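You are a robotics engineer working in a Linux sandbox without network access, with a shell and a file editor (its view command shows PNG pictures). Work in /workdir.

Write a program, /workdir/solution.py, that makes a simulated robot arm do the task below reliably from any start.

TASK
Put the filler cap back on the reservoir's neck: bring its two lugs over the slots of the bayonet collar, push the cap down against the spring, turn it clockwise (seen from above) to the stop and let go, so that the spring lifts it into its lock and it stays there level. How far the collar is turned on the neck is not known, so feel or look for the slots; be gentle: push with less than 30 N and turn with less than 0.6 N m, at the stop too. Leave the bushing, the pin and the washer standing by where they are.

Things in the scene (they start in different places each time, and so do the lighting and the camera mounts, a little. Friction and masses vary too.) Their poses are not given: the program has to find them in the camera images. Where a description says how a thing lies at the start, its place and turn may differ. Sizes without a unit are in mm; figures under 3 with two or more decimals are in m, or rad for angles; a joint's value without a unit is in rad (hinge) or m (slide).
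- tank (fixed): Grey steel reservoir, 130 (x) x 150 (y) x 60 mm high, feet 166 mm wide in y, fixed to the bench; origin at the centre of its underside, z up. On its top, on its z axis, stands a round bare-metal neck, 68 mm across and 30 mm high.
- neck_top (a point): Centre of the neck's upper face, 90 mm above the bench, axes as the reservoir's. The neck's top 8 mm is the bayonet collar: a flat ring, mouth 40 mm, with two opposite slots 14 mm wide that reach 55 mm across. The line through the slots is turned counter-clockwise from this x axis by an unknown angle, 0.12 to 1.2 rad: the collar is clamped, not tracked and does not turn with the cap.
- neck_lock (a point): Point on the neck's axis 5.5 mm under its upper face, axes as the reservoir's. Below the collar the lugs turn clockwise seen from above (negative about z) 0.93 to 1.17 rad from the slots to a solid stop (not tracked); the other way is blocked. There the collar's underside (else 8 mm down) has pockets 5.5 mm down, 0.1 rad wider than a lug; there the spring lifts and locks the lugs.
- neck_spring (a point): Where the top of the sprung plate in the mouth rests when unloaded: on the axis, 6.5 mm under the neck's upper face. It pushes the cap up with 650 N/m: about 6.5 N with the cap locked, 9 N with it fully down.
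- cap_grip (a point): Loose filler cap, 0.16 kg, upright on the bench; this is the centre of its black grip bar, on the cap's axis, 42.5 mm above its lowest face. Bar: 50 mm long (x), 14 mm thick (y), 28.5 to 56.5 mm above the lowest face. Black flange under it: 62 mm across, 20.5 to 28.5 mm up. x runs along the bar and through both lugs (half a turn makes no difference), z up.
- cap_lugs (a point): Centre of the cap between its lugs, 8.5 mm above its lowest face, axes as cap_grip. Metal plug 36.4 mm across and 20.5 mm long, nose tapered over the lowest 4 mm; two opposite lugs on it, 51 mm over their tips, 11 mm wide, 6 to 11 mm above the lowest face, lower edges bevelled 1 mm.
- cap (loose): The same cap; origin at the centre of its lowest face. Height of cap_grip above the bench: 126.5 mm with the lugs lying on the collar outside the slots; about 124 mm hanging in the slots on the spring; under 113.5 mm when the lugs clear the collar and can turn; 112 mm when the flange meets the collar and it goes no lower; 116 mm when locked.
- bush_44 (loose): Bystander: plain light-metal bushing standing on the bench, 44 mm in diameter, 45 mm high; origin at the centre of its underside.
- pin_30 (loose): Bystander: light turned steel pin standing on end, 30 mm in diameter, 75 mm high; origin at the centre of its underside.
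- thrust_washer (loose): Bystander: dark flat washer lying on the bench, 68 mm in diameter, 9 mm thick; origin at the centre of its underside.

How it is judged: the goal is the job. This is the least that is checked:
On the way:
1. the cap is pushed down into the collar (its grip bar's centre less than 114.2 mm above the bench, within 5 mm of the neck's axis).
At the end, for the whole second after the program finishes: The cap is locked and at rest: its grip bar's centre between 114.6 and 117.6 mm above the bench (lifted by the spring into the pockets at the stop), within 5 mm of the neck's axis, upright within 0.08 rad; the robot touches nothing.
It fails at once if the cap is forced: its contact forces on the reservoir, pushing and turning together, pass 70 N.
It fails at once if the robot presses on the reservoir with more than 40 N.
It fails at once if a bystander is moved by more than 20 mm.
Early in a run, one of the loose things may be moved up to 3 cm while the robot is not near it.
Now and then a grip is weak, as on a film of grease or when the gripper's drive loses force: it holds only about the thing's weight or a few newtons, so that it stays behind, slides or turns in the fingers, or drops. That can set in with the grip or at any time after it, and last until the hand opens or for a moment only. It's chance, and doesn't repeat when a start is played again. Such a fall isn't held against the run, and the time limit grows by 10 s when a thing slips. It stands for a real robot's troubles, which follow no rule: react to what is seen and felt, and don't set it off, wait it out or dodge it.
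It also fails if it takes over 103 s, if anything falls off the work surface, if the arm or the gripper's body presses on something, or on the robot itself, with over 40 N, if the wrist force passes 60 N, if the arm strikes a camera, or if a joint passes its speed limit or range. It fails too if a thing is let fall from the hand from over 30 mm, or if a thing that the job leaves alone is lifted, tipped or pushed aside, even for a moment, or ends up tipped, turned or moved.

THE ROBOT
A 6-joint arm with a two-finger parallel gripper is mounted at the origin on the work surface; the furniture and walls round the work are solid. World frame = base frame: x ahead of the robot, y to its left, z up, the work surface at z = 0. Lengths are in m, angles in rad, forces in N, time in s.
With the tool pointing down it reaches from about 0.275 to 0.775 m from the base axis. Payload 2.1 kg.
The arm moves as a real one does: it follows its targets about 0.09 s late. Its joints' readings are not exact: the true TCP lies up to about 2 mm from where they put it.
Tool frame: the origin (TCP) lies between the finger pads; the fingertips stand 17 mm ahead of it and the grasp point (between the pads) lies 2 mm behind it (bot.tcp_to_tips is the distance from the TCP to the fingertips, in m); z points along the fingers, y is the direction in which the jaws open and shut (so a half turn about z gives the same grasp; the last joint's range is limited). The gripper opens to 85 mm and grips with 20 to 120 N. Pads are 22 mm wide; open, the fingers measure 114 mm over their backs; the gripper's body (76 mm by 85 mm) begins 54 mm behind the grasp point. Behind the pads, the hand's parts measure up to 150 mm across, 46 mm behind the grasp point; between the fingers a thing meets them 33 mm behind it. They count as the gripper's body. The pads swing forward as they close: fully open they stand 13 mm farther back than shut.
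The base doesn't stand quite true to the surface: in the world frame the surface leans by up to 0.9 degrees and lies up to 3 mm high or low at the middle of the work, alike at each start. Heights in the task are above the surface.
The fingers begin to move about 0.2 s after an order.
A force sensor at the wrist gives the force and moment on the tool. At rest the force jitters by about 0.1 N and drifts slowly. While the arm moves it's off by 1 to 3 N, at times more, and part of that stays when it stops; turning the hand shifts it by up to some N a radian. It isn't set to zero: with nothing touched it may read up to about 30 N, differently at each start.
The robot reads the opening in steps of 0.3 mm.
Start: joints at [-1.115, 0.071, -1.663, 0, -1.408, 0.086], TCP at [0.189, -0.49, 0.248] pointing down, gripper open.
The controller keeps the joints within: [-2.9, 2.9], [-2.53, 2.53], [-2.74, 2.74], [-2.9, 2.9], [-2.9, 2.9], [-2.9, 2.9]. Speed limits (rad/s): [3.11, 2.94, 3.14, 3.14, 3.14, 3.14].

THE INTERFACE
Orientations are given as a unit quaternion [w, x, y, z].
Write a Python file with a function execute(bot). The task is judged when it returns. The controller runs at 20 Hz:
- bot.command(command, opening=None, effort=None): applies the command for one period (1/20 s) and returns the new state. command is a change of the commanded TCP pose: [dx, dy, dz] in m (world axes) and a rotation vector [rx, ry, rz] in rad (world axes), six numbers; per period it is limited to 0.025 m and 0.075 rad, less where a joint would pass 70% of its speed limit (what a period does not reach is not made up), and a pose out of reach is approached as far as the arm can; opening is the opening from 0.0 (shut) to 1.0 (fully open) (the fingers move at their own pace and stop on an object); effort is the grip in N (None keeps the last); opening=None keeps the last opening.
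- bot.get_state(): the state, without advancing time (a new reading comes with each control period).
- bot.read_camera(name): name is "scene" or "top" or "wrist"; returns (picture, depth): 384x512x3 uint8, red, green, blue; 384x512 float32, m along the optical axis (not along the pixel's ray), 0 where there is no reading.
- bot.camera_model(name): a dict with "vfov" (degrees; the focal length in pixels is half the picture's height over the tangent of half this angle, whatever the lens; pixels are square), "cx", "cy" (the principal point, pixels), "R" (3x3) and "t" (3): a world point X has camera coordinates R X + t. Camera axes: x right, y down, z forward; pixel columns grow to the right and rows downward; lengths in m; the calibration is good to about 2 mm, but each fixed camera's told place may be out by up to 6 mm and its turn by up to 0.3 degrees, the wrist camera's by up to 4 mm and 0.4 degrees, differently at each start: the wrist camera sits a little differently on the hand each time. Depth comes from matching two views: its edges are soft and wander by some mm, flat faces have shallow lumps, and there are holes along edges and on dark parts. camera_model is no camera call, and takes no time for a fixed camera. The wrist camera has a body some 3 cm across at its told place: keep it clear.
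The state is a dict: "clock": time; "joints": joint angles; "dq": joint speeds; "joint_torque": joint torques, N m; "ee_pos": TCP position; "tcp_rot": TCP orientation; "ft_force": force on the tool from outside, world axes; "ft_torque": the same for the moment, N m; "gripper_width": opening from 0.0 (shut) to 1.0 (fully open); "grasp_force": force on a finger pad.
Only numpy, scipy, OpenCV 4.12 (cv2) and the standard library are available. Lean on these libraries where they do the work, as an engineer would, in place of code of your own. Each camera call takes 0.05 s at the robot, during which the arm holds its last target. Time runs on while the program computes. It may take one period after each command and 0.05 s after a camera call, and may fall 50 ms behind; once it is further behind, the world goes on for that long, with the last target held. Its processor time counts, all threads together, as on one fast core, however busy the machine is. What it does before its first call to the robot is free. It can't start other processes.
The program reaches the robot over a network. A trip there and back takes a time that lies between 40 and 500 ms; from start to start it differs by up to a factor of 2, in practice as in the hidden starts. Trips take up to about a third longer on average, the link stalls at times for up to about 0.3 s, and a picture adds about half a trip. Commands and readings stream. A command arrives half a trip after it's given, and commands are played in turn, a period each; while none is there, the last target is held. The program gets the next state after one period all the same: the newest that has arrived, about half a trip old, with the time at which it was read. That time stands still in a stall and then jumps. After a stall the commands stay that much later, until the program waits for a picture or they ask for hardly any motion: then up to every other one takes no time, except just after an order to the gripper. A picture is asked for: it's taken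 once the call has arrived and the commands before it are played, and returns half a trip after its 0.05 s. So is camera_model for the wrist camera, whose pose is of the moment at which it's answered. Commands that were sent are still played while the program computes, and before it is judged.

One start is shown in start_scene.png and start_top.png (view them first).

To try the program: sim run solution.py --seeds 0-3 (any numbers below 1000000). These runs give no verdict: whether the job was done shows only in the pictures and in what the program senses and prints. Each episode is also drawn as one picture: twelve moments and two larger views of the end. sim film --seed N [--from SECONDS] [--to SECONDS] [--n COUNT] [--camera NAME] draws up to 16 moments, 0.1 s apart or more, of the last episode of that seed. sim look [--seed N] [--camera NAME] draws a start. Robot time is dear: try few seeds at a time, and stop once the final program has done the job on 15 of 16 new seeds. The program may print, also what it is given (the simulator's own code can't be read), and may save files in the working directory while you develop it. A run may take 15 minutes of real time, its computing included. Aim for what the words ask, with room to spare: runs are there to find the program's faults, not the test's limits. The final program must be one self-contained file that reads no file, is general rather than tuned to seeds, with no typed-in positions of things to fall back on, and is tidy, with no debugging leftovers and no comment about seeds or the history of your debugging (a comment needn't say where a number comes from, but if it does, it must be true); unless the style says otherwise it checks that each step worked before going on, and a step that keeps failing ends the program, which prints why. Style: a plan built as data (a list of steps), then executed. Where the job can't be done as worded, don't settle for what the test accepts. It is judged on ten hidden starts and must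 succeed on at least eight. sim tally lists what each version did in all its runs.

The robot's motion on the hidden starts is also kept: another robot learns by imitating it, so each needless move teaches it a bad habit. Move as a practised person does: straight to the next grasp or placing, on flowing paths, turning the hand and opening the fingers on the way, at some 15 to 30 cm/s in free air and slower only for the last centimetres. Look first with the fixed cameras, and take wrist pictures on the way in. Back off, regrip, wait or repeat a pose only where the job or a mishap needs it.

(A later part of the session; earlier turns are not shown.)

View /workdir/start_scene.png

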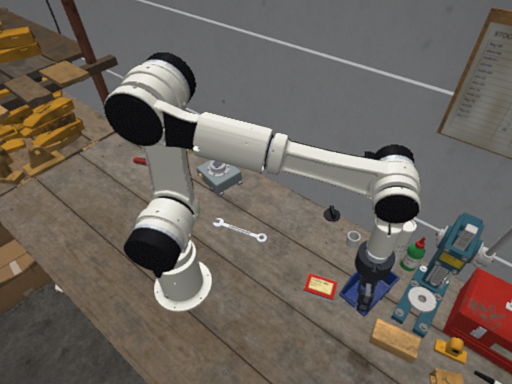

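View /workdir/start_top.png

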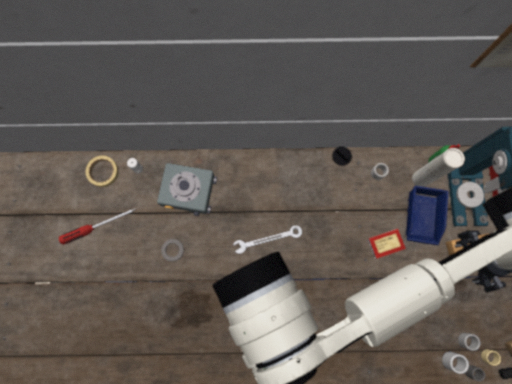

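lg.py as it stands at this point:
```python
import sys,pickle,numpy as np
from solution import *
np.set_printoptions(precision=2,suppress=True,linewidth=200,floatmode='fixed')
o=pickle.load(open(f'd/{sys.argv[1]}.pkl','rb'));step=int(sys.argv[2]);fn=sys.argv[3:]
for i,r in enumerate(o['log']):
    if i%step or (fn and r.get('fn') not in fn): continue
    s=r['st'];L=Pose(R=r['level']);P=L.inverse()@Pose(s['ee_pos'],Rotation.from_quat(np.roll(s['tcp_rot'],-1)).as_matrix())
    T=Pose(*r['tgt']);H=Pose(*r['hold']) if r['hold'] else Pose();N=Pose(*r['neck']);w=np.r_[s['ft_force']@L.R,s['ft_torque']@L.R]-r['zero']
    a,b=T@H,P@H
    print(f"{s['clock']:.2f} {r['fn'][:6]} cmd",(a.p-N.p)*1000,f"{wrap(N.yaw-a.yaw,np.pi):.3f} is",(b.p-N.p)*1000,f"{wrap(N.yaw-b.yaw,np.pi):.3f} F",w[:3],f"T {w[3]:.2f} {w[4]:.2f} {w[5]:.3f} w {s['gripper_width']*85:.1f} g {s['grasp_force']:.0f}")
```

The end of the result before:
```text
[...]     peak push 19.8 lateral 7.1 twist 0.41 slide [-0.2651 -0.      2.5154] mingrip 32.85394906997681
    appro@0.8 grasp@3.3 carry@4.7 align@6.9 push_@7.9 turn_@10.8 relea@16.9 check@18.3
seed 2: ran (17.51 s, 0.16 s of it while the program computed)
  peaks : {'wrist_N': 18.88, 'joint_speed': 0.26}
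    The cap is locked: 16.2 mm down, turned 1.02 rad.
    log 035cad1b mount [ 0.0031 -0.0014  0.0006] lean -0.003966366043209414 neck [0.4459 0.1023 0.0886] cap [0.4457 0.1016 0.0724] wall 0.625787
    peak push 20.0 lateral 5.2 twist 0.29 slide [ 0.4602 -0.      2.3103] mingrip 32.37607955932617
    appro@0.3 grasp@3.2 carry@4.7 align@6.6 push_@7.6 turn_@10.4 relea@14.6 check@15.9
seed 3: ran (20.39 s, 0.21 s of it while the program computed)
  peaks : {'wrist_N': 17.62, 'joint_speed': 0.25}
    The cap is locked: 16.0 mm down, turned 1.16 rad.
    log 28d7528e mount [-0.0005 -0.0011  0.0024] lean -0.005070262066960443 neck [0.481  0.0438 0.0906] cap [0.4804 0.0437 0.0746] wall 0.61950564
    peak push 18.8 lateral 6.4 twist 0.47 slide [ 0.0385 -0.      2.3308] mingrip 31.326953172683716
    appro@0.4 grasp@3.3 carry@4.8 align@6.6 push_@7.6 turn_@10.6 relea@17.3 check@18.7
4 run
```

```bash
cd /workdir; python3 lg.py 2d052f57 1 grasp_cap carry_cap | sed -n 26,44p| cut -c1-150;  python3 lg.py 28d7528e 2 align_cap push_cap turn_cap release_cap | cut -c1-150
```

```bash
cd /workdir; ls -t pics | head -4; cp pics/$(ls -t pics | grep '_0.png' | head -1) a.png
```

View /workdir/a.png

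```text
4.87 grasp_ cmd [ 103.87 -179.38  -89.85] 0.558 is [ 104.29 -179.70  -89.17] 0.558 F [ 0.60  0.51 -0.11] T 0.09 0.35 0.092 w 30.5 g 0
4.90 grasp_ cmd [ 103.87 -179.38  -89.85] 0.558 is [ 104.28 -179.69  -89.18] 0.558 F [ 0.68  0.60 -0.26] T 0.09 0.35 0.101 w 25.4 g 0
4.97 grasp_ cmd [ 103.87 -179.38  -89.85] 0.558 is [ 104.22 -179.64  -89.23] 0.558 F [0.35 4.35 0.95] T 0.60 0.33 0.203 w 15.6 g 1
5.02 grasp_ cmd [ 103.87 -179.38  -89.85] 0.558 is [ 104.19 -179.66  -89.27] 0.558 F [0.57 0.27 0.26] T 0.02 0.31 0.095 w 13.3 g 34
5.06 carry_ cmd [ 103.86 -179.38  -89.71] 0.558 is [ 104.21 -179.66  -89.26] 0.558 F [0.61 0.37 0.16] T 0.02 0.32 0.091 w 13.3 g 34
5.11 carry_ cmd [ 103.84 -179.36  -89.07] 0.558 is [ 104.20 -179.66  -89.27] 0.558 F [0.55 0.27 0.44] T 0.02 0.32 0.090 w 13.3 g 34
5.17 carry_ cmd [ 103.79 -179.31  -87.41] 0.558 is [ 104.20 -179.65  -89.28] 0.558 F [ 0.50  0.97 -0.08] T 0.20 0.30 0.116 w 13.3 g 34
5.21 carry_ cmd [ 103.69 -179.22  -84.23] 0.558 is [ 104.19 -179.64  -89.28] 0.558 F [0.79 0.78 0.11] T 0.13 0.29 0.107 w 13.3 g 34
5.25 carry_ cmd [ 103.45 -179.00  -79.16] 0.557 is [ 104.15 -179.63  -89.31] 0.558 F [ 0.66  0.39 -0.74] T 0.11 0.33 0.096 w 13.8 g 10
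5.32 carry_ cmd [ 102.77 -178.39  -72.11] 0.554 is [ 104.11 -179.62  -89.32] 0.558 F [ 0.93  0.57 -0.39] T 0.10 0.30 0.103 w 13.8 g 6
5.36 carry_ cmd [ 101.35 -177.10  -63.31] 0.549 is [ 103.72 -179.57  -89.15] 0.558 F [ 1.02 -0.12 -0.56] T -0.08 0.29 0.078 w 13.8 g 6
5.42 carry_ cmd [  98.80 -174.79  -53.35] 0.540 is [ 102.67 -179.40  -87.83] 0.558 F [ 0.79 -0.15 -1.49] T -0.11 0.32 0.072 w 13.8 g 6
5.45 carry_ cmd [  95.08 -171.42  -42.94] 0.527 is [ 102.05 -179.25  -86.09] 0.558 F [ 0.64 -0.53 -1.23] T -0.12 0.34 0.060 w 13.8 g 6
5.52 carry_ cmd [  90.14 -166.95  -32.88] 0.509 is [ 101.21 -178.80  -79.61] 0.557 F [ 0.49 -1.14 -0.97] T -0.13 0.33 0.052 w 13.8 g 5
5.56 carry_ cmd [  84.21 -161.57  -23.63] 0.488 is [ 100.77 -178.27  -73.44] 0.554 F [ 1.11 -0.42 -0.55] T -0.10 0.33 0.055 w 13.8 g 4
5.62 carry_ cmd [  77.48 -155.47  -15.43] 0.464 is [  99.56 -176.70  -62.74] 0.547 F [ 0.50 -0.31 -0.66] T -0.12 0.33 0.060 w 12.6 g 0
5.66 carry_ cmd [  70.18 -148.85   -8.15] 0.438 is [  98.16 -174.91  -53.90] 0.539 F [ 1.68  0.17 -0.07] T 0.05 0.29 0.083 w 5.8 g 0
8.78 grasp_ cmd [  83.10 -197.96  -38.31] 0.530 is [  83.45 -198.47  -37.51] 0.531 F [ 0.01  0.06 -0.09] T 0.07 0.34 0.088 w 42.6 g 0
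8.83 grasp_ cmd [  83.43 -197.93  -38.42] 0.531 is [  83.40 -198.40  -37.58] 0.530 F [-0.22  0.01 -0.11] T 0.08 0.35 0.089 w 42.6 g 0
6.62 align_ cmd [-31.42 -59.17  26.58] -0.030 is [-31.44 -59.95  26.85] -0.029 F [0.01 0.27 0.04] T -0.02 -0.06 -0.034 w 13.3 g 31
6.72 align_ cmd [-30.13 -56.74  26.59] -0.029 is [-31.50 -59.96  26.80] -0.029 F [0.12 0.26 0.10] T -0.02 -0.06 -0.028 w 13.3 g 31
6.82 align_ cmd [-26.88 -50.62  26.44] -0.026 is [-31.54 -59.90  26.74] -0.029 F [ 0.02 -0.05  0.38] T -0.03 -0.07 -0.033 w 13.3 g 31
6.92 align_ cmd [-21.68 -40.82  25.77] -0.021 is [-31.29 -58.39  26.33] -0.028 F [-0.42 -0.19 -0.25] T -0.04 -0.03 -0.032 w 13.3 g 31
7.01 align_ cmd [-15.43 -29.05  24.15] -0.015 is [-29.29 -54.68  26.52] -0.025 F [-0.11 -0.63 -0.23] T -0.06 -0.03 -0.034 w 13.3 g 31
7.12 align_ cmd [ -9.12 -17.17  21.14] -0.009 is [-23.61 -44.77  26.37] -0.021 F [ 0.16 -0.40 -1.02] T -0.05 -0.05 -0.039 w 13.3 g 31
7.22 align_ cmd [-3.73 -7.03 16.17] -0.004 is [-17.47 -33.09  24.97] -0.017 F [ 0.47  0.10 -0.41] T -0.03 -0.06 -0.030 w 13.3 g 31
7.32 align_ cmd [-0.72 -1.35  9.80] -0.001 is [-11.62 -21.84  22.53] -0.012 F [-0.56  0.06 -0.12] T -0.01 -0.05 -0.032 w 13.3 g 31
7.42 align_ cmd [-0.05 -0.09  5.38] -0.000 is [-5.36 -9.88 17.79] -0.007 F [ 0.02  0.84 -0.30] T 0.01 -0.07 -0.030 w 13.3 g 31
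7.53 align_ cmd [-0.00 -0.00  4.08] -0.000 is [-2.68 -3.44 12.55] -0.005 F [ 0.33  0.49 -0.83] T 0.03 -0.06 -0.031 w 13.3 g 31
7.61 push_c cmd [0.00 0.00 3.83] 0.000 is [-1.18 -1.69  9.82] -0.002 F [-0.21  0.21  0.28] T -0.02 -0.06 -0.035 w 13.3 g 31
7.72 push_c cmd [0.00 0.00 3.48] 0.000 is [ 0.51 -0.43  6.23] 0.000 F [-0.10 -0.25 -0.37] T -0.01 -0.08 -0.037 w 13.3 g 31
7.81 push_c cmd [0.00 0.00 2.08] 0.000 is [ 0.35 -0.41  4.76] 0.001 F [-0.07  0.06  0.28] T -0.03 -0.05 -0.032 w 13.3 g 31
7.92 push_c cmd [0.00 0.00 0.68] 0.000 is [ 0.41 -0.37  4.33] 0.001 F [-0.11 -0.09 -0.02] T -0.03 -0.05 -0.032 w 13.3 g 31
8.02 push_c cmd [ 0.00  0.00 -0.20] 0.000 is [ 0.52 -0.33  3.60] 0.001 F [-0.23 -0.10  0.12] T -0.02 -0.06 -0.035 w 13.3 g 31
8.12 push_c cmd [ 0.00  0.00 -1.60] 0.000 is [ 0.30 -0.29  1.97] 0.000 F [-0.13 -0.26  0.01] T -0.02 -0.05 -0.030 w 13.3 g 31
8.22 push_c cmd [ 0.00  0.00 -3.00] 0.000 is [ 0.07 -0.25  0.33] 0.000 F [-0.12  0.06  0.02] T -0.02 -0.05 -0.030 w 13.3 g 31
8.32 push_c cmd [ 0.00  0.00 -4.40] 0.000 is [ 0.14 -0.20 -0.64] 0.000 F [ 0.01 -0.16  0.37] T -0.02 -0.06 -0.035 w 13.3 g 31
8.43 push_c cmd [ 0.00  0.00 -5.80] 0.000 is [ 0.13 -0.16 -2.10] 0.000 F [ 0.12 -0.30  0.35] T -0.03 -0.06 -0.031 w 13.3 g 31
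8.53 push_c cmd [ 0.00  0.00 -7.20] 0.000 is [ 0.08 -0.15 -3.58] 0.000 F [0.09 0.14 0.02] T -0.02 -0.05 -0.036 w 13.3 g 31
8.62 push_c cmd [ 0.00  0.00 -8.60] 0.000 is [ 0.07 -0.15 -4.88] 0.000 F [-0.05  0.42  0.02] T -0.02 -0.06 -0.029 w 13.3 g 31
8.72 push_c cmd [  0.00   0.00 -10.00] 0.000 is [ 0.07 -0.14 -6.40] 0.000 F [0.17 0.43 0.16] T -0.02 -0.05 -0.034 w 13.3 g 31
8.82 push_c cmd [  0.00   0.00 -11.40] 0.000 is [ 0.08 -0.13 -7.76] 0.000 F [-0.46  0.63  0.99] T 0.01 -0.01 -0.031 w 13.3 g 31
8.93 push_c cmd [  0.00   0.00 -12.80] 0.000 is [ 0.09 -0.13 -9.09] 0.000 F [-0.49  0.53  1.95] T 0.03 0.07 -0.031 w 13.3 g 32
9.01 push_c cmd [  0.00   0.00 -14.20] 0.000 is [  0.11  -0.11 -10.22] 0.000 F [-0.45  0.70  2.64] T 0.06 0.12 -0.033 w 13.3 g 32
9.11 push_c cmd [  0.00   0.00 -15.60] 0.000 is [  0.12  -0.11 -11.58] 0.000 F [-0.85  1.17  3.49] T 0.10 0.18 -0.033 w 13.3 g 32
9.21 push_c cmd [  0.00   0.00 -16.48] 0.000 is [  0.14  -0.10 -12.97] -0.000 F [-1.48  0.84  4.74] T 0.09 0.22 -0.031 w 13.3 g 32
9.32 push_c cmd [  0.00   0.00 -17.88] 0.000 is [  0.14  -0.10 -14.59] -0.000 F [-1.82  1.16  5.63] T 0.17 0.27 -0.038 w 13.3 g 32
9.41 push_c cmd [  0.00   0.00 -18.61] 0.000 is [  0.14  -0.09 -15.44] -0.000 F [-1.81  1.25  6.01] T 0.15 0.29 -0.028 w 13.3 g 32
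9.52 push_c cmd [  0.00   0.00 -18.69] 0.000 is [  0.16  -0.08 -16.70] -0.000 F [-2.04  1.33  7.14] T 0.20 0.37 -0.034 w 13.3 g 32
9.61 push_c cmd [  0.00   0.00 -18.88] 0.000 is [  0.16  -0.09 -17.89] -0.000 F [-1.82  1.61  7.72] T 0.26 0.30 -0.032 w 13.3 g 32
9.72 push_c cmd [  0.00   0.00 -19.18] 0.000 is [  0.16  -0.08 -18.27] 0.000 F [-1.98  1.55  8.02] T 0.22 0.37 -0.024 w 13.3 g 32
9.82 push_c cmd [  0.00   0.00 -19.48] 0.000 is [  0.17  -0.07 -18.32] -0.000 F [-2.22  1.59  8.04] T 0.23 0.43 -0.033 w 13.3 g 32
9.92 push_c cmd [  0.00   0.00 -19.78] 0.000 is [  0.16  -0.08 -18.53] 0.000 F [-2.26  1.62  8.24] T 0.23 0.43 -0.033 w 13.3 g 32
10.03 push_c cmd [  0.00   0.00 -20.08] 0.000 is [  0.16  -0.07 -18.86] -0.000 F [-2.28  1.77  8.51] T 0.25 0.43 -0.026 w 13.3 g 32
10.12 push_c cmd [  0.00   0.00 -20.38] 0.000 is [  0.16  -0.07 -19.13] 0.000 F [-2.42  1.85  8.50] T 0.26 0.45 -0.031 w 13.3 g 33
10.22 push_c cmd [  0.00   0.00 -20.68] 0.000 is [  0.16  -0.08 -19.44] 0.000 F [-2.29  1.84  8.94] T 0.28 0.47 -0.023 w 13.3 g 33
10.32 push_c cmd [  0.00   0.00 -20.98] 0.000 is [  0.18  -0.06 -19.71] -0.000 F [-2.64  1.49  8.92] T 0.22 0.47 -0.028 w 13.3 g 33
10.43 push_c cmd [  0.00   0.00 -21.28] 0.000 is [  0.17  -0.06 -20.00] -0.000 F [-2.74  1.37  9.00] T 0.21 0.48 -0.023 w 13.3 g 33
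10.53 push_c cmd [  0.00   0.00 -21.58] 0.000 is [  0.19  -0.04 -20.15] -0.000 F [-3.76  2.07 13.47] T 0.26 0.65 -0.033 w 13.3 g 33
10.61 turn_c cmd [ -0.00   0.00 -20.15] 0.000 is [  0.20  -0.03 -20.18] -0.000 F [-4.70  1.88 15.11] T 0.21 0.85 -0.042 w 13.3 g 33
10.71 turn_c cmd [ -0.00   0.00 -20.15] 0.000 is [  0.20  -0.02 -20.21] -0.000 F [-6.15  1.94 18.84] T 0.20 1.08 -0.042 w 13.3 g 34
10.81 turn_c cmd [ -0.00   0.00 -20.15] 0.000 is [  0.19  -0.02 -20.19] -0.000 F [-4.40  1.62 16.03] T 0.15 0.77 -0.040 w 13.3 g 34
10.93 turn_c cmd [ -0.00   0.00 -20.15] 0.000 is [  0.17  -0.02 -20.18] -0.000 F [-3.30  1.51 14.51] T 0.13 0.56 -0.029 w 13.3 g 33
11.01 turn_c cmd [ -0.00   0.00 -20.15] 0.007 is [  0.18  -0.02 -20.17] -0.000 F [-3.04  1.60 14.47] T 0.13 0.54 -0.022 w 13.3 g 33
11.08 turn_c cmd [ -0.00   0.00 -20.15] 0.022 is [  0.17  -0.02 -20.18] -0.000 F [-2.98  1.55 14.43] T 0.14 0.53 -0.025 w 13.3 g 33
11.21 turn_c cmd [ -0.00   0.00 -20.15] 0.036 is [  0.17  -0.03 -20.18] 0.001 F [-2.71  1.53 14.45] T 0.13 0.50 0.016 w 13.3 g 33
11.32 turn_c cmd [ -0.00   0.00 -20.15] 0.050 is [  0.21  -0.03 -20.17] 0.009 F [-0.21  0.76 12.54] T -0.01 -0.04 0.054 w 13.3 g 33
11.42 turn_c cmd [ -0.00   0.00 -20.15] 0.065 is [  0.27  -0.04 -20.16] 0.020 F [ 0.39  0.06 12.40] T -0.14 -0.12 0.055 w 13.3 g 33
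11.52 turn_c cmd [ -0.00   0.00 -20.15] 0.079 is [  0.32  -0.03 -20.16] 0.034 F [ 0.61  0.04 12.03] T -0.21 -0.16 0.061 w 13.3 g 33
11.62 turn_c cmd [ -0.00   0.00 -20.15] 0.088 is [  0.36  -0.02 -20.16] 0.049 F [ 0.75  0.01 12.17] T -0.24 -0.19 0.065 w 13.3 g 33
11.70 turn_c cmd [ -0.00   0.00 -20.15] 0.103 is [  0.38  -0.01 -20.16] 0.060 F [ 0.77 -0.37 12.34] T -0.25 -0.20 0.060 w 13.3 g 33
11.80 turn_c cmd [ -0.00   0.00 -20.15] 0.117 is [  0.41  -0.03 -20.16] 0.074 F [ 0.72 -0.07 12.18] T -0.21 -0.20 0.056 w 13.3 g 33
11.92 turn_c cmd [ -0.00   0.00 -20.15] 0.154 is [  0.45  -0.04 -20.15] 0.087 F [ 1.31  0.06 12.13] T -0.20 -0.21 0.053 w 13.3 g 33
12.02 turn_c cmd [ -0.00   0.00 -20.15] 0.221 is [  0.47  -0.06 -20.16] 0.101 F [ 1.10 -0.03 12.05] T -0.20 -0.22 0.057 w 13.3 g 33
12.12 turn_c cmd [ -0.00   0.00 -20.15] 0.301 is [  0.48  -0.06 -20.13] 0.120 F [ 1.16 -0.06 10.87] T -0.22 -0.22 0.044 w 13.3 g 33
12.22 turn_c cmd [ -0.00   0.00 -20.15] 0.381 is [  0.51  -0.07 -20.11] 0.158 F [ 0.31 -0.26 10.36] T -0.21 -0.15 0.035 w 13.3 g 33
12.32 turn_c cmd [ -0.00   0.00 -20.15] 0.461 is [  0.54  -0.01 -20.09] 0.223 F [0.76 0.01 9.30] T -0.17 -0.12 0.007 w 13.3 g 33
12.43 turn_c cmd [ -0.00   0.00 -20.15] 0.541 is [  0.58   0.01 -20.08] 0.300 F [ 0.77 -0.06  9.17] T -0.16 -0.13 0.022 w 13.3 g 33
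12.53 turn_c cmd [ -0.00   0.00 -20.15] 0.621 is [  0.58   0.01 -20.08] 0.380 F [0.64 0.28 9.66] T -0.16 -0.13 0.025 w 13.3 g 33
12.62 turn_c cmd [ -0.00   0.00 -20.15] 0.701 is [  0.58  -0.00 -20.08] 0.453 F [1.24 0.24 9.05] T -0.17 -0.14 0.028 w 13.3 g 33
12.71 turn_c cmd [ -0.00   0.00 -20.15] 0.781 is [  0.59  -0.01 -20.07] 0.526 F [0.96 0.70 9.39] T -0.18 -0.13 0.030 w 13.3 g 33
12.82 turn_c cmd [ -0.00   0.00 -20.15] 0.852 is [  0.58  -0.03 -20.07] 0.620 F [0.84 0.41 9.32] T -0.18 -0.11 0.042 w 13.3 g 33
12.93 turn_c cmd [ -0.00   0.00 -20.15] 0.890 is [  0.56  -0.05 -20.07] 0.700 F [1.53 0.43 8.90] T -0.20 -0.10 0.037 w 13.3 g 33
12.99 turn_c cmd [ -0.00   0.00 -20.15] 0.892 is [  0.57  -0.06 -20.07] 0.753 F [1.10 0.68 9.50] T -0.20 -0.09 0.046 w 13.3 g 33
13.11 turn_c cmd [ -0.00   0.00 -20.15] 0.895 is [  0.55  -0.06 -20.07] 0.836 F [0.87 0.22 9.63] T -0.21 -0.08 0.052 w 13.3 g 33
13.22 turn_c cmd [ -0.00   0.00 -20.15] 0.897 is [  0.54  -0.08 -20.07] 0.881 F [0.99 0.26 9.79] T -0.23 -0.07 0.053 w 13.3 g 33
13.32 turn_c cmd [ -0.00   0.00 -20.15] 0.906 is [  0.54  -0.08 -20.06] 0.891 F [0.95 0.51 9.73] T -0.21 -0.07 0.052 w 13.3 g 33
13.42 turn_c cmd [ -0.00   0.00 -20.15] 0.915 is [  0.55  -0.08 -20.06] 0.894 F [1.01 0.37 9.52] T -0.21 -0.06 0.054 w 13.3 g 33
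13.53 turn_c cmd [ -0.00   0.00 -20.15] 0.924 is [  0.54  -0.08 -20.07] 0.898 F [1.24 0.45 9.47] T -0.21 -0.05 0.054 w 13.3 g 33
13.62 turn_c cmd [ -0.00   0.00 -20.15] 0.926 is [  0.55  -0.08 -20.07] 0.906 F [1.29 0.34 9.43] T -0.21 -0.06 0.055 w 13.3 g 33
13.72 turn_c cmd [ -0.00   0.00 -20.15] 0.935 is [  0.54  -0.09 -20.07] 0.914 F [1.09 0.42 9.56] T -0.21 -0.05 0.057 w 13.3 g 33
13.82 turn_c cmd [ -0.00   0.00 -20.15] 0.944 is [  0.54  -0.08 -20.06] 0.922 F [1.16 0.27 9.95] T -0.22 -0.05 0.056 w 13.3 g 33
13.93 turn_c cmd [ -0.00   0.00 -20.15] 0.953 is [  0.55  -0.08 -20.06] 0.927 F [1.13 0.61 9.74] T -0.22 -0.05 0.057 w 13.3 g 33
14.01 turn_c cmd [ -0.00   0.00 -20.15] 0.959 is [  0.54  -0.09 -20.07] 0.934 F [1.02 0.54 9.94] T -0.21 -0.05 0.054 w 13.3 g 33
14.12 turn_c cmd [ -0.00   0.00 -20.15] 0.964 is [  0.55  -0.09 -20.06] 0.944 F [0.83 0.76 9.78] T -0.22 -0.04 0.056 w 13.3 g 33
14.22 turn_c cmd [ -0.00   0.00 -20.15] 0.973 is [  0.54  -0.09 -20.07] 0.951 F [1.18 0.48 9.90] T -0.22 -0.04 0.060 w 13.3 g 33
14.32 turn_c cmd [ -0.00   0.00 -20.15] 0.982 is [  0.54  -0.09 -20.07] 0.957 F [1.03 0.57 9.66] T -0.22 -0.05 0.063 w 13.3 g 33
14.42 turn_c cmd [ -0.00   0.00 -20.15] 0.988 is [  0.54  -0.10 -20.07] 0.964 F [1.13 0.32 9.83] T -0.22 -0.04 0.056 w 13.3 g 33
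14.52 turn_c cmd [ -0.00   0.00 -20.15] 0.997 is [  0.55  -0.08 -20.06] 0.972 F [0.89 0.53 9.78] T -0.23 -0.03 0.056 w 13.3 g 33
14.62 turn_c cmd [ -0.00   0.00 -20.15] 1.006 is [  0.54  -0.09 -20.06] 0.981 F [0.87 0.40 9.70] T -0.23 -0.02 0.061 w 13.3 g 33
14.72 turn_c cmd [ -0.00   0.00 -20.15] 1.012 is [  0.55  -0.10 -20.06] 0.989 F [0.51 0.59 9.71] T -0.23 -0.02 0.057 w 13.3 g 33
14.82 turn_c cmd [ -0.00   0.00 -20.15] 1.017 is [  0.54  -0.10 -20.07] 0.996 F [0.62 0.30 9.60] T -0.24 -0.03 0.056 w 13.3 g 33
14.93 turn_c cmd [ -0.00   0.00 -20.15] 1.026 is [  0.55  -0.10 -20.06] 1.006 F [0.70 0.28 9.66] T -0.23 -0.02 0.058 w 13.3 g 33
15.02 turn_c cmd [ -0.00   0.00 -20.15] 1.035 is [  0.55  -0.10 -20.06] 1.011 F [0.60 0.16 9.55] T -0.23 -0.02 0.056 w 13.3 g 33
15.12 turn_c cmd [ -0.00   0.00 -20.15] 1.041 is [  0.54  -0.10 -20.06] 1.018 F [0.90 0.05 9.66] T -0.23 -0.02 0.060 w 13.3 g 33
15.21 turn_c cmd [ -0.00   0.00 -20.15] 1.050 is [  0.54  -0.10 -20.06] 1.025 F [0.72 0.31 9.85] T -0.23 -0.01 0.060 w 13.3 g 33
15.32 turn_c cmd [ -0.00   0.00 -20.15] 1.055 is [  0.55  -0.10 -20.06] 1.035 F [0.88 0.37 9.90] T -0.23 -0.02 0.059 w 13.3 g 33
15.43 turn_c cmd [ -0.00   0.00 -20.15] 1.064 is [  0.54  -0.10 -20.07] 1.041 F [1.15 0.33 9.82] T -0.24 -0.02 0.055 w 13.3 g 33
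15.53 turn_c cmd [ -0.00   0.00 -20.15] 1.073 is [  0.54  -0.09 -20.06] 1.048 F [1.27 0.24 9.59] T -0.24 -0.01 0.066 w 13.3 g 33
15.62 turn_c cmd [ -0.00   0.00 -20.15] 1.079 is [  0.55  -0.10 -20.06] 1.055 F [1.39 0.38 9.90] T -0.23 -0.01 0.060 w 13.3 g 33
15.71 turn_c cmd [ -0.00   0.00 -20.15] 1.088 is [  0.54  -0.10 -20.07] 1.063 F [1.64 0.26 9.71] T -0.24 -0.01 0.061 w 13.3 g 33
15.82 turn_c cmd [ -0.00   0.00 -20.15] 1.094 is [  0.55  -0.10 -20.05] 1.072 F [1.65 0.05 9.88] T -0.24 -0.01 0.057 w 13.3 g 33
15.91 turn_c cmd [ -0.00   0.00 -20.15] 1.103 is [  0.55  -0.10 -20.05] 1.078 F [1.53 0.26 9.75] T -0.24 -0.01 0.065 w 13.3 g 33
16.02 turn_c cmd [ -0.00   0.00 -20.15] 1.112 is [  0.56  -0.10 -20.05] 1.086 F [1.19 0.00 9.70] T -0.24 -0.01 0.065 w 13.3 g 33
16.12 turn_c cmd [ -0.00   0.00 -20.15] 1.117 is [  0.55  -0.10 -20.05] 1.093 F [1.03 0.21 9.70] T -0.23 -0.00 0.059 w 13.3 g 33
16.20 turn_c cmd [ -0.00   0.00 -20.15] 1.126 is [  0.56  -0.10 -20.05] 1.100 F [1.20 0.20 9.79] T -0.24 -0.00 0.062 w 13.3 g 33
16.31 turn_c cmd [ -0.00   0.00 -20.15] 1.132 is [  0.55  -0.10 -20.05] 1.109 F [1.19 0.27 9.95] T -0.23 -0.00 0.063 w 13.3 g 33
16.42 turn_c cmd [ -0.00   0.00 -20.15] 1.141 is [  0.56  -0.10 -20.05] 1.117 F [0.71 0.15 9.99] T -0.24 0.01 0.057 w 13.3 g 33
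16.52 turn_c cmd [ -0.00   0.00 -20.15] 1.150 is [  0.56  -0.09 -20.04] 1.124 F [0.86 0.25 9.65] T -0.24 0.01 0.062 w 13.3 g 33
16.62 turn_c cmd [ -0.00   0.00 -20.15] 1.156 is [  0.56  -0.10 -20.06] 1.131 F [0.90 0.44 9.61] T -0.23 0.01 0.060 w 13.3 g 33
16.71 turn_c cmd [ -0.00   0.00 -20.15] 1.165 is [  0.57  -0.09 -20.04] 1.139 F [0.89 0.11 9.63] T -0.23 0.01 0.059 w 13.3 g 33
16.82 turn_c cmd [ -0.00   0.00 -20.15] 1.170 is [  0.56  -0.08 -20.05] 1.148 F [0.65 0.18 9.35] T -0.23 0.01 0.064 w 13.3 g 33
16.93 turn_c cmd [ -0.00   0.00 -20.15] 1.179 is [  0.57  -0.09 -20.04] 1.156 F [0.71 0.77 9.42] T -0.23 0.01 0.062 w 13.3 g 33
17.02 turn_c cmd [ -0.00   0.00 -20.15] 1.188 is [  0.57  -0.09 -20.04] 1.163 F [1.06 0.48 9.42] T -0.23 0.01 0.059 w 13.3 g 33
17.10 turn_c cmd [ -0.00   0.00 -20.15] 1.194 is [  0.57  -0.10 -20.04] 1.168 F [0.75 0.37 9.47] T -0.27 0.09 0.091 w 13.3 g 33
17.23 turn_c cmd [ -0.00   0.00 -20.15] 1.161 is [  0.56  -0.16 -20.05] 1.178 F [ 0.57  0.30 10.08] T -0.29 0.18 0.265 w 13.3 g 33
17.32 releas cmd [ -0.00   0.00 -20.15] 1.161 is [  0.55  -0.17 -20.05] 1.185 F [ 0.26 -0.05  9.95] T -0.32 0.26 0.406 w 13.3 g 33
17.43 releas cmd [ -0.00   0.00 -20.15] 1.161 is [  0.55  -0.18 -20.04] 1.190 F [-0.16  0.14 10.50] T -0.32 0.26 0.487 w 13.3 g 34
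17.52 releas cmd [ -0.00   0.00 -20.15] 1.161 is [  0.55  -0.17 -20.05] 1.170 F [0.51 0.78 9.24] T -0.16 0.15 0.019 w 13.3 g 33
17.62 releas cmd [ -0.00   0.00 -20.15] 1.161 is [  0.56  -0.16 -20.05] 1.163 F [0.91 1.61 9.43] T -0.00 0.08 -0.012 w 13.3 g 33
17.73 releas cmd [ -0.00   0.00 -20.15] 1.161 is [  0.52  -0.17 -20.10] 1.161 F [1.35 1.01 7.86] T -0.08 -0.06 0.017 w 24.2 g 3
17.82 releas cmd [ -0.01   0.00 -19.58] 1.161 is [  0.44  -0.18 -20.17] 1.161 F [1.22 1.22 6.82] T -0.06 -0.05 0.019 w 39.0 g 3
17.93 releas cmd [ -0.05   0.01 -16.04] 1.161 is [  0.40  -0.19 -20.20] 1.161 F [1.64 1.24 6.67] T -0.07 -0.10 0.023 w 42.6 g 2
18.02 releas cmd [-0.42  0.07 -7.13] 1.161 is [  0.38  -0.19 -20.22] 1.161 F [1.89 1.12 6.58] T -0.06 -0.16 0.013 w 42.6 g 2
18.12 releas cmd [-1.78  0.31  7.08] 1.161 is [  0.02  -0.24 -19.81] 1.161 F [1.40 1.26 1.68] T -0.01 -0.08 0.019 w 42.6 g 0
18.23 releas cmd [-4.53  0.78 23.53] 1.161 is [ -1.58  -0.50 -17.15] 1.161 F [1.62 1.20 1.29] T -0.01 -0.06 0.017 w 42.6 g 0
18.32 releas cmd [-7.86  1.36 37.41] 1.161 is [-1.74 -0.37 -7.93] 1.161 F [1.81 1.75 1.82] T -0.00 -0.08 0.018 w 42.6 g 0
18.42 releas cmd [-10.45   1.80  45.92] 1.161 is [-2.24 -0.03  5.56] 1.161 F [0.61 1.47 1.36] T -0.01 -0.08 0.014 w 42.6 g 0
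18.52 releas cmd [-11.63   2.00  49.26] 1.161 is [-4.37  0.61 23.71] 1.161 F [2.18 1.74 2.12] T -0.01 -0.07 0.022 w 42.6 g 0
18.61 releas cmd [-11.83   2.04  49.79] 1.161 is [-6.67  1.19 36.01] 1.161 F [1.87 1.96 2.13] T 0.01 -0.07 0.019 w 42.6 g 0
```

```text
film_22_3.png
film_22_2.png
film_22_1.png
film_22_0.png
```

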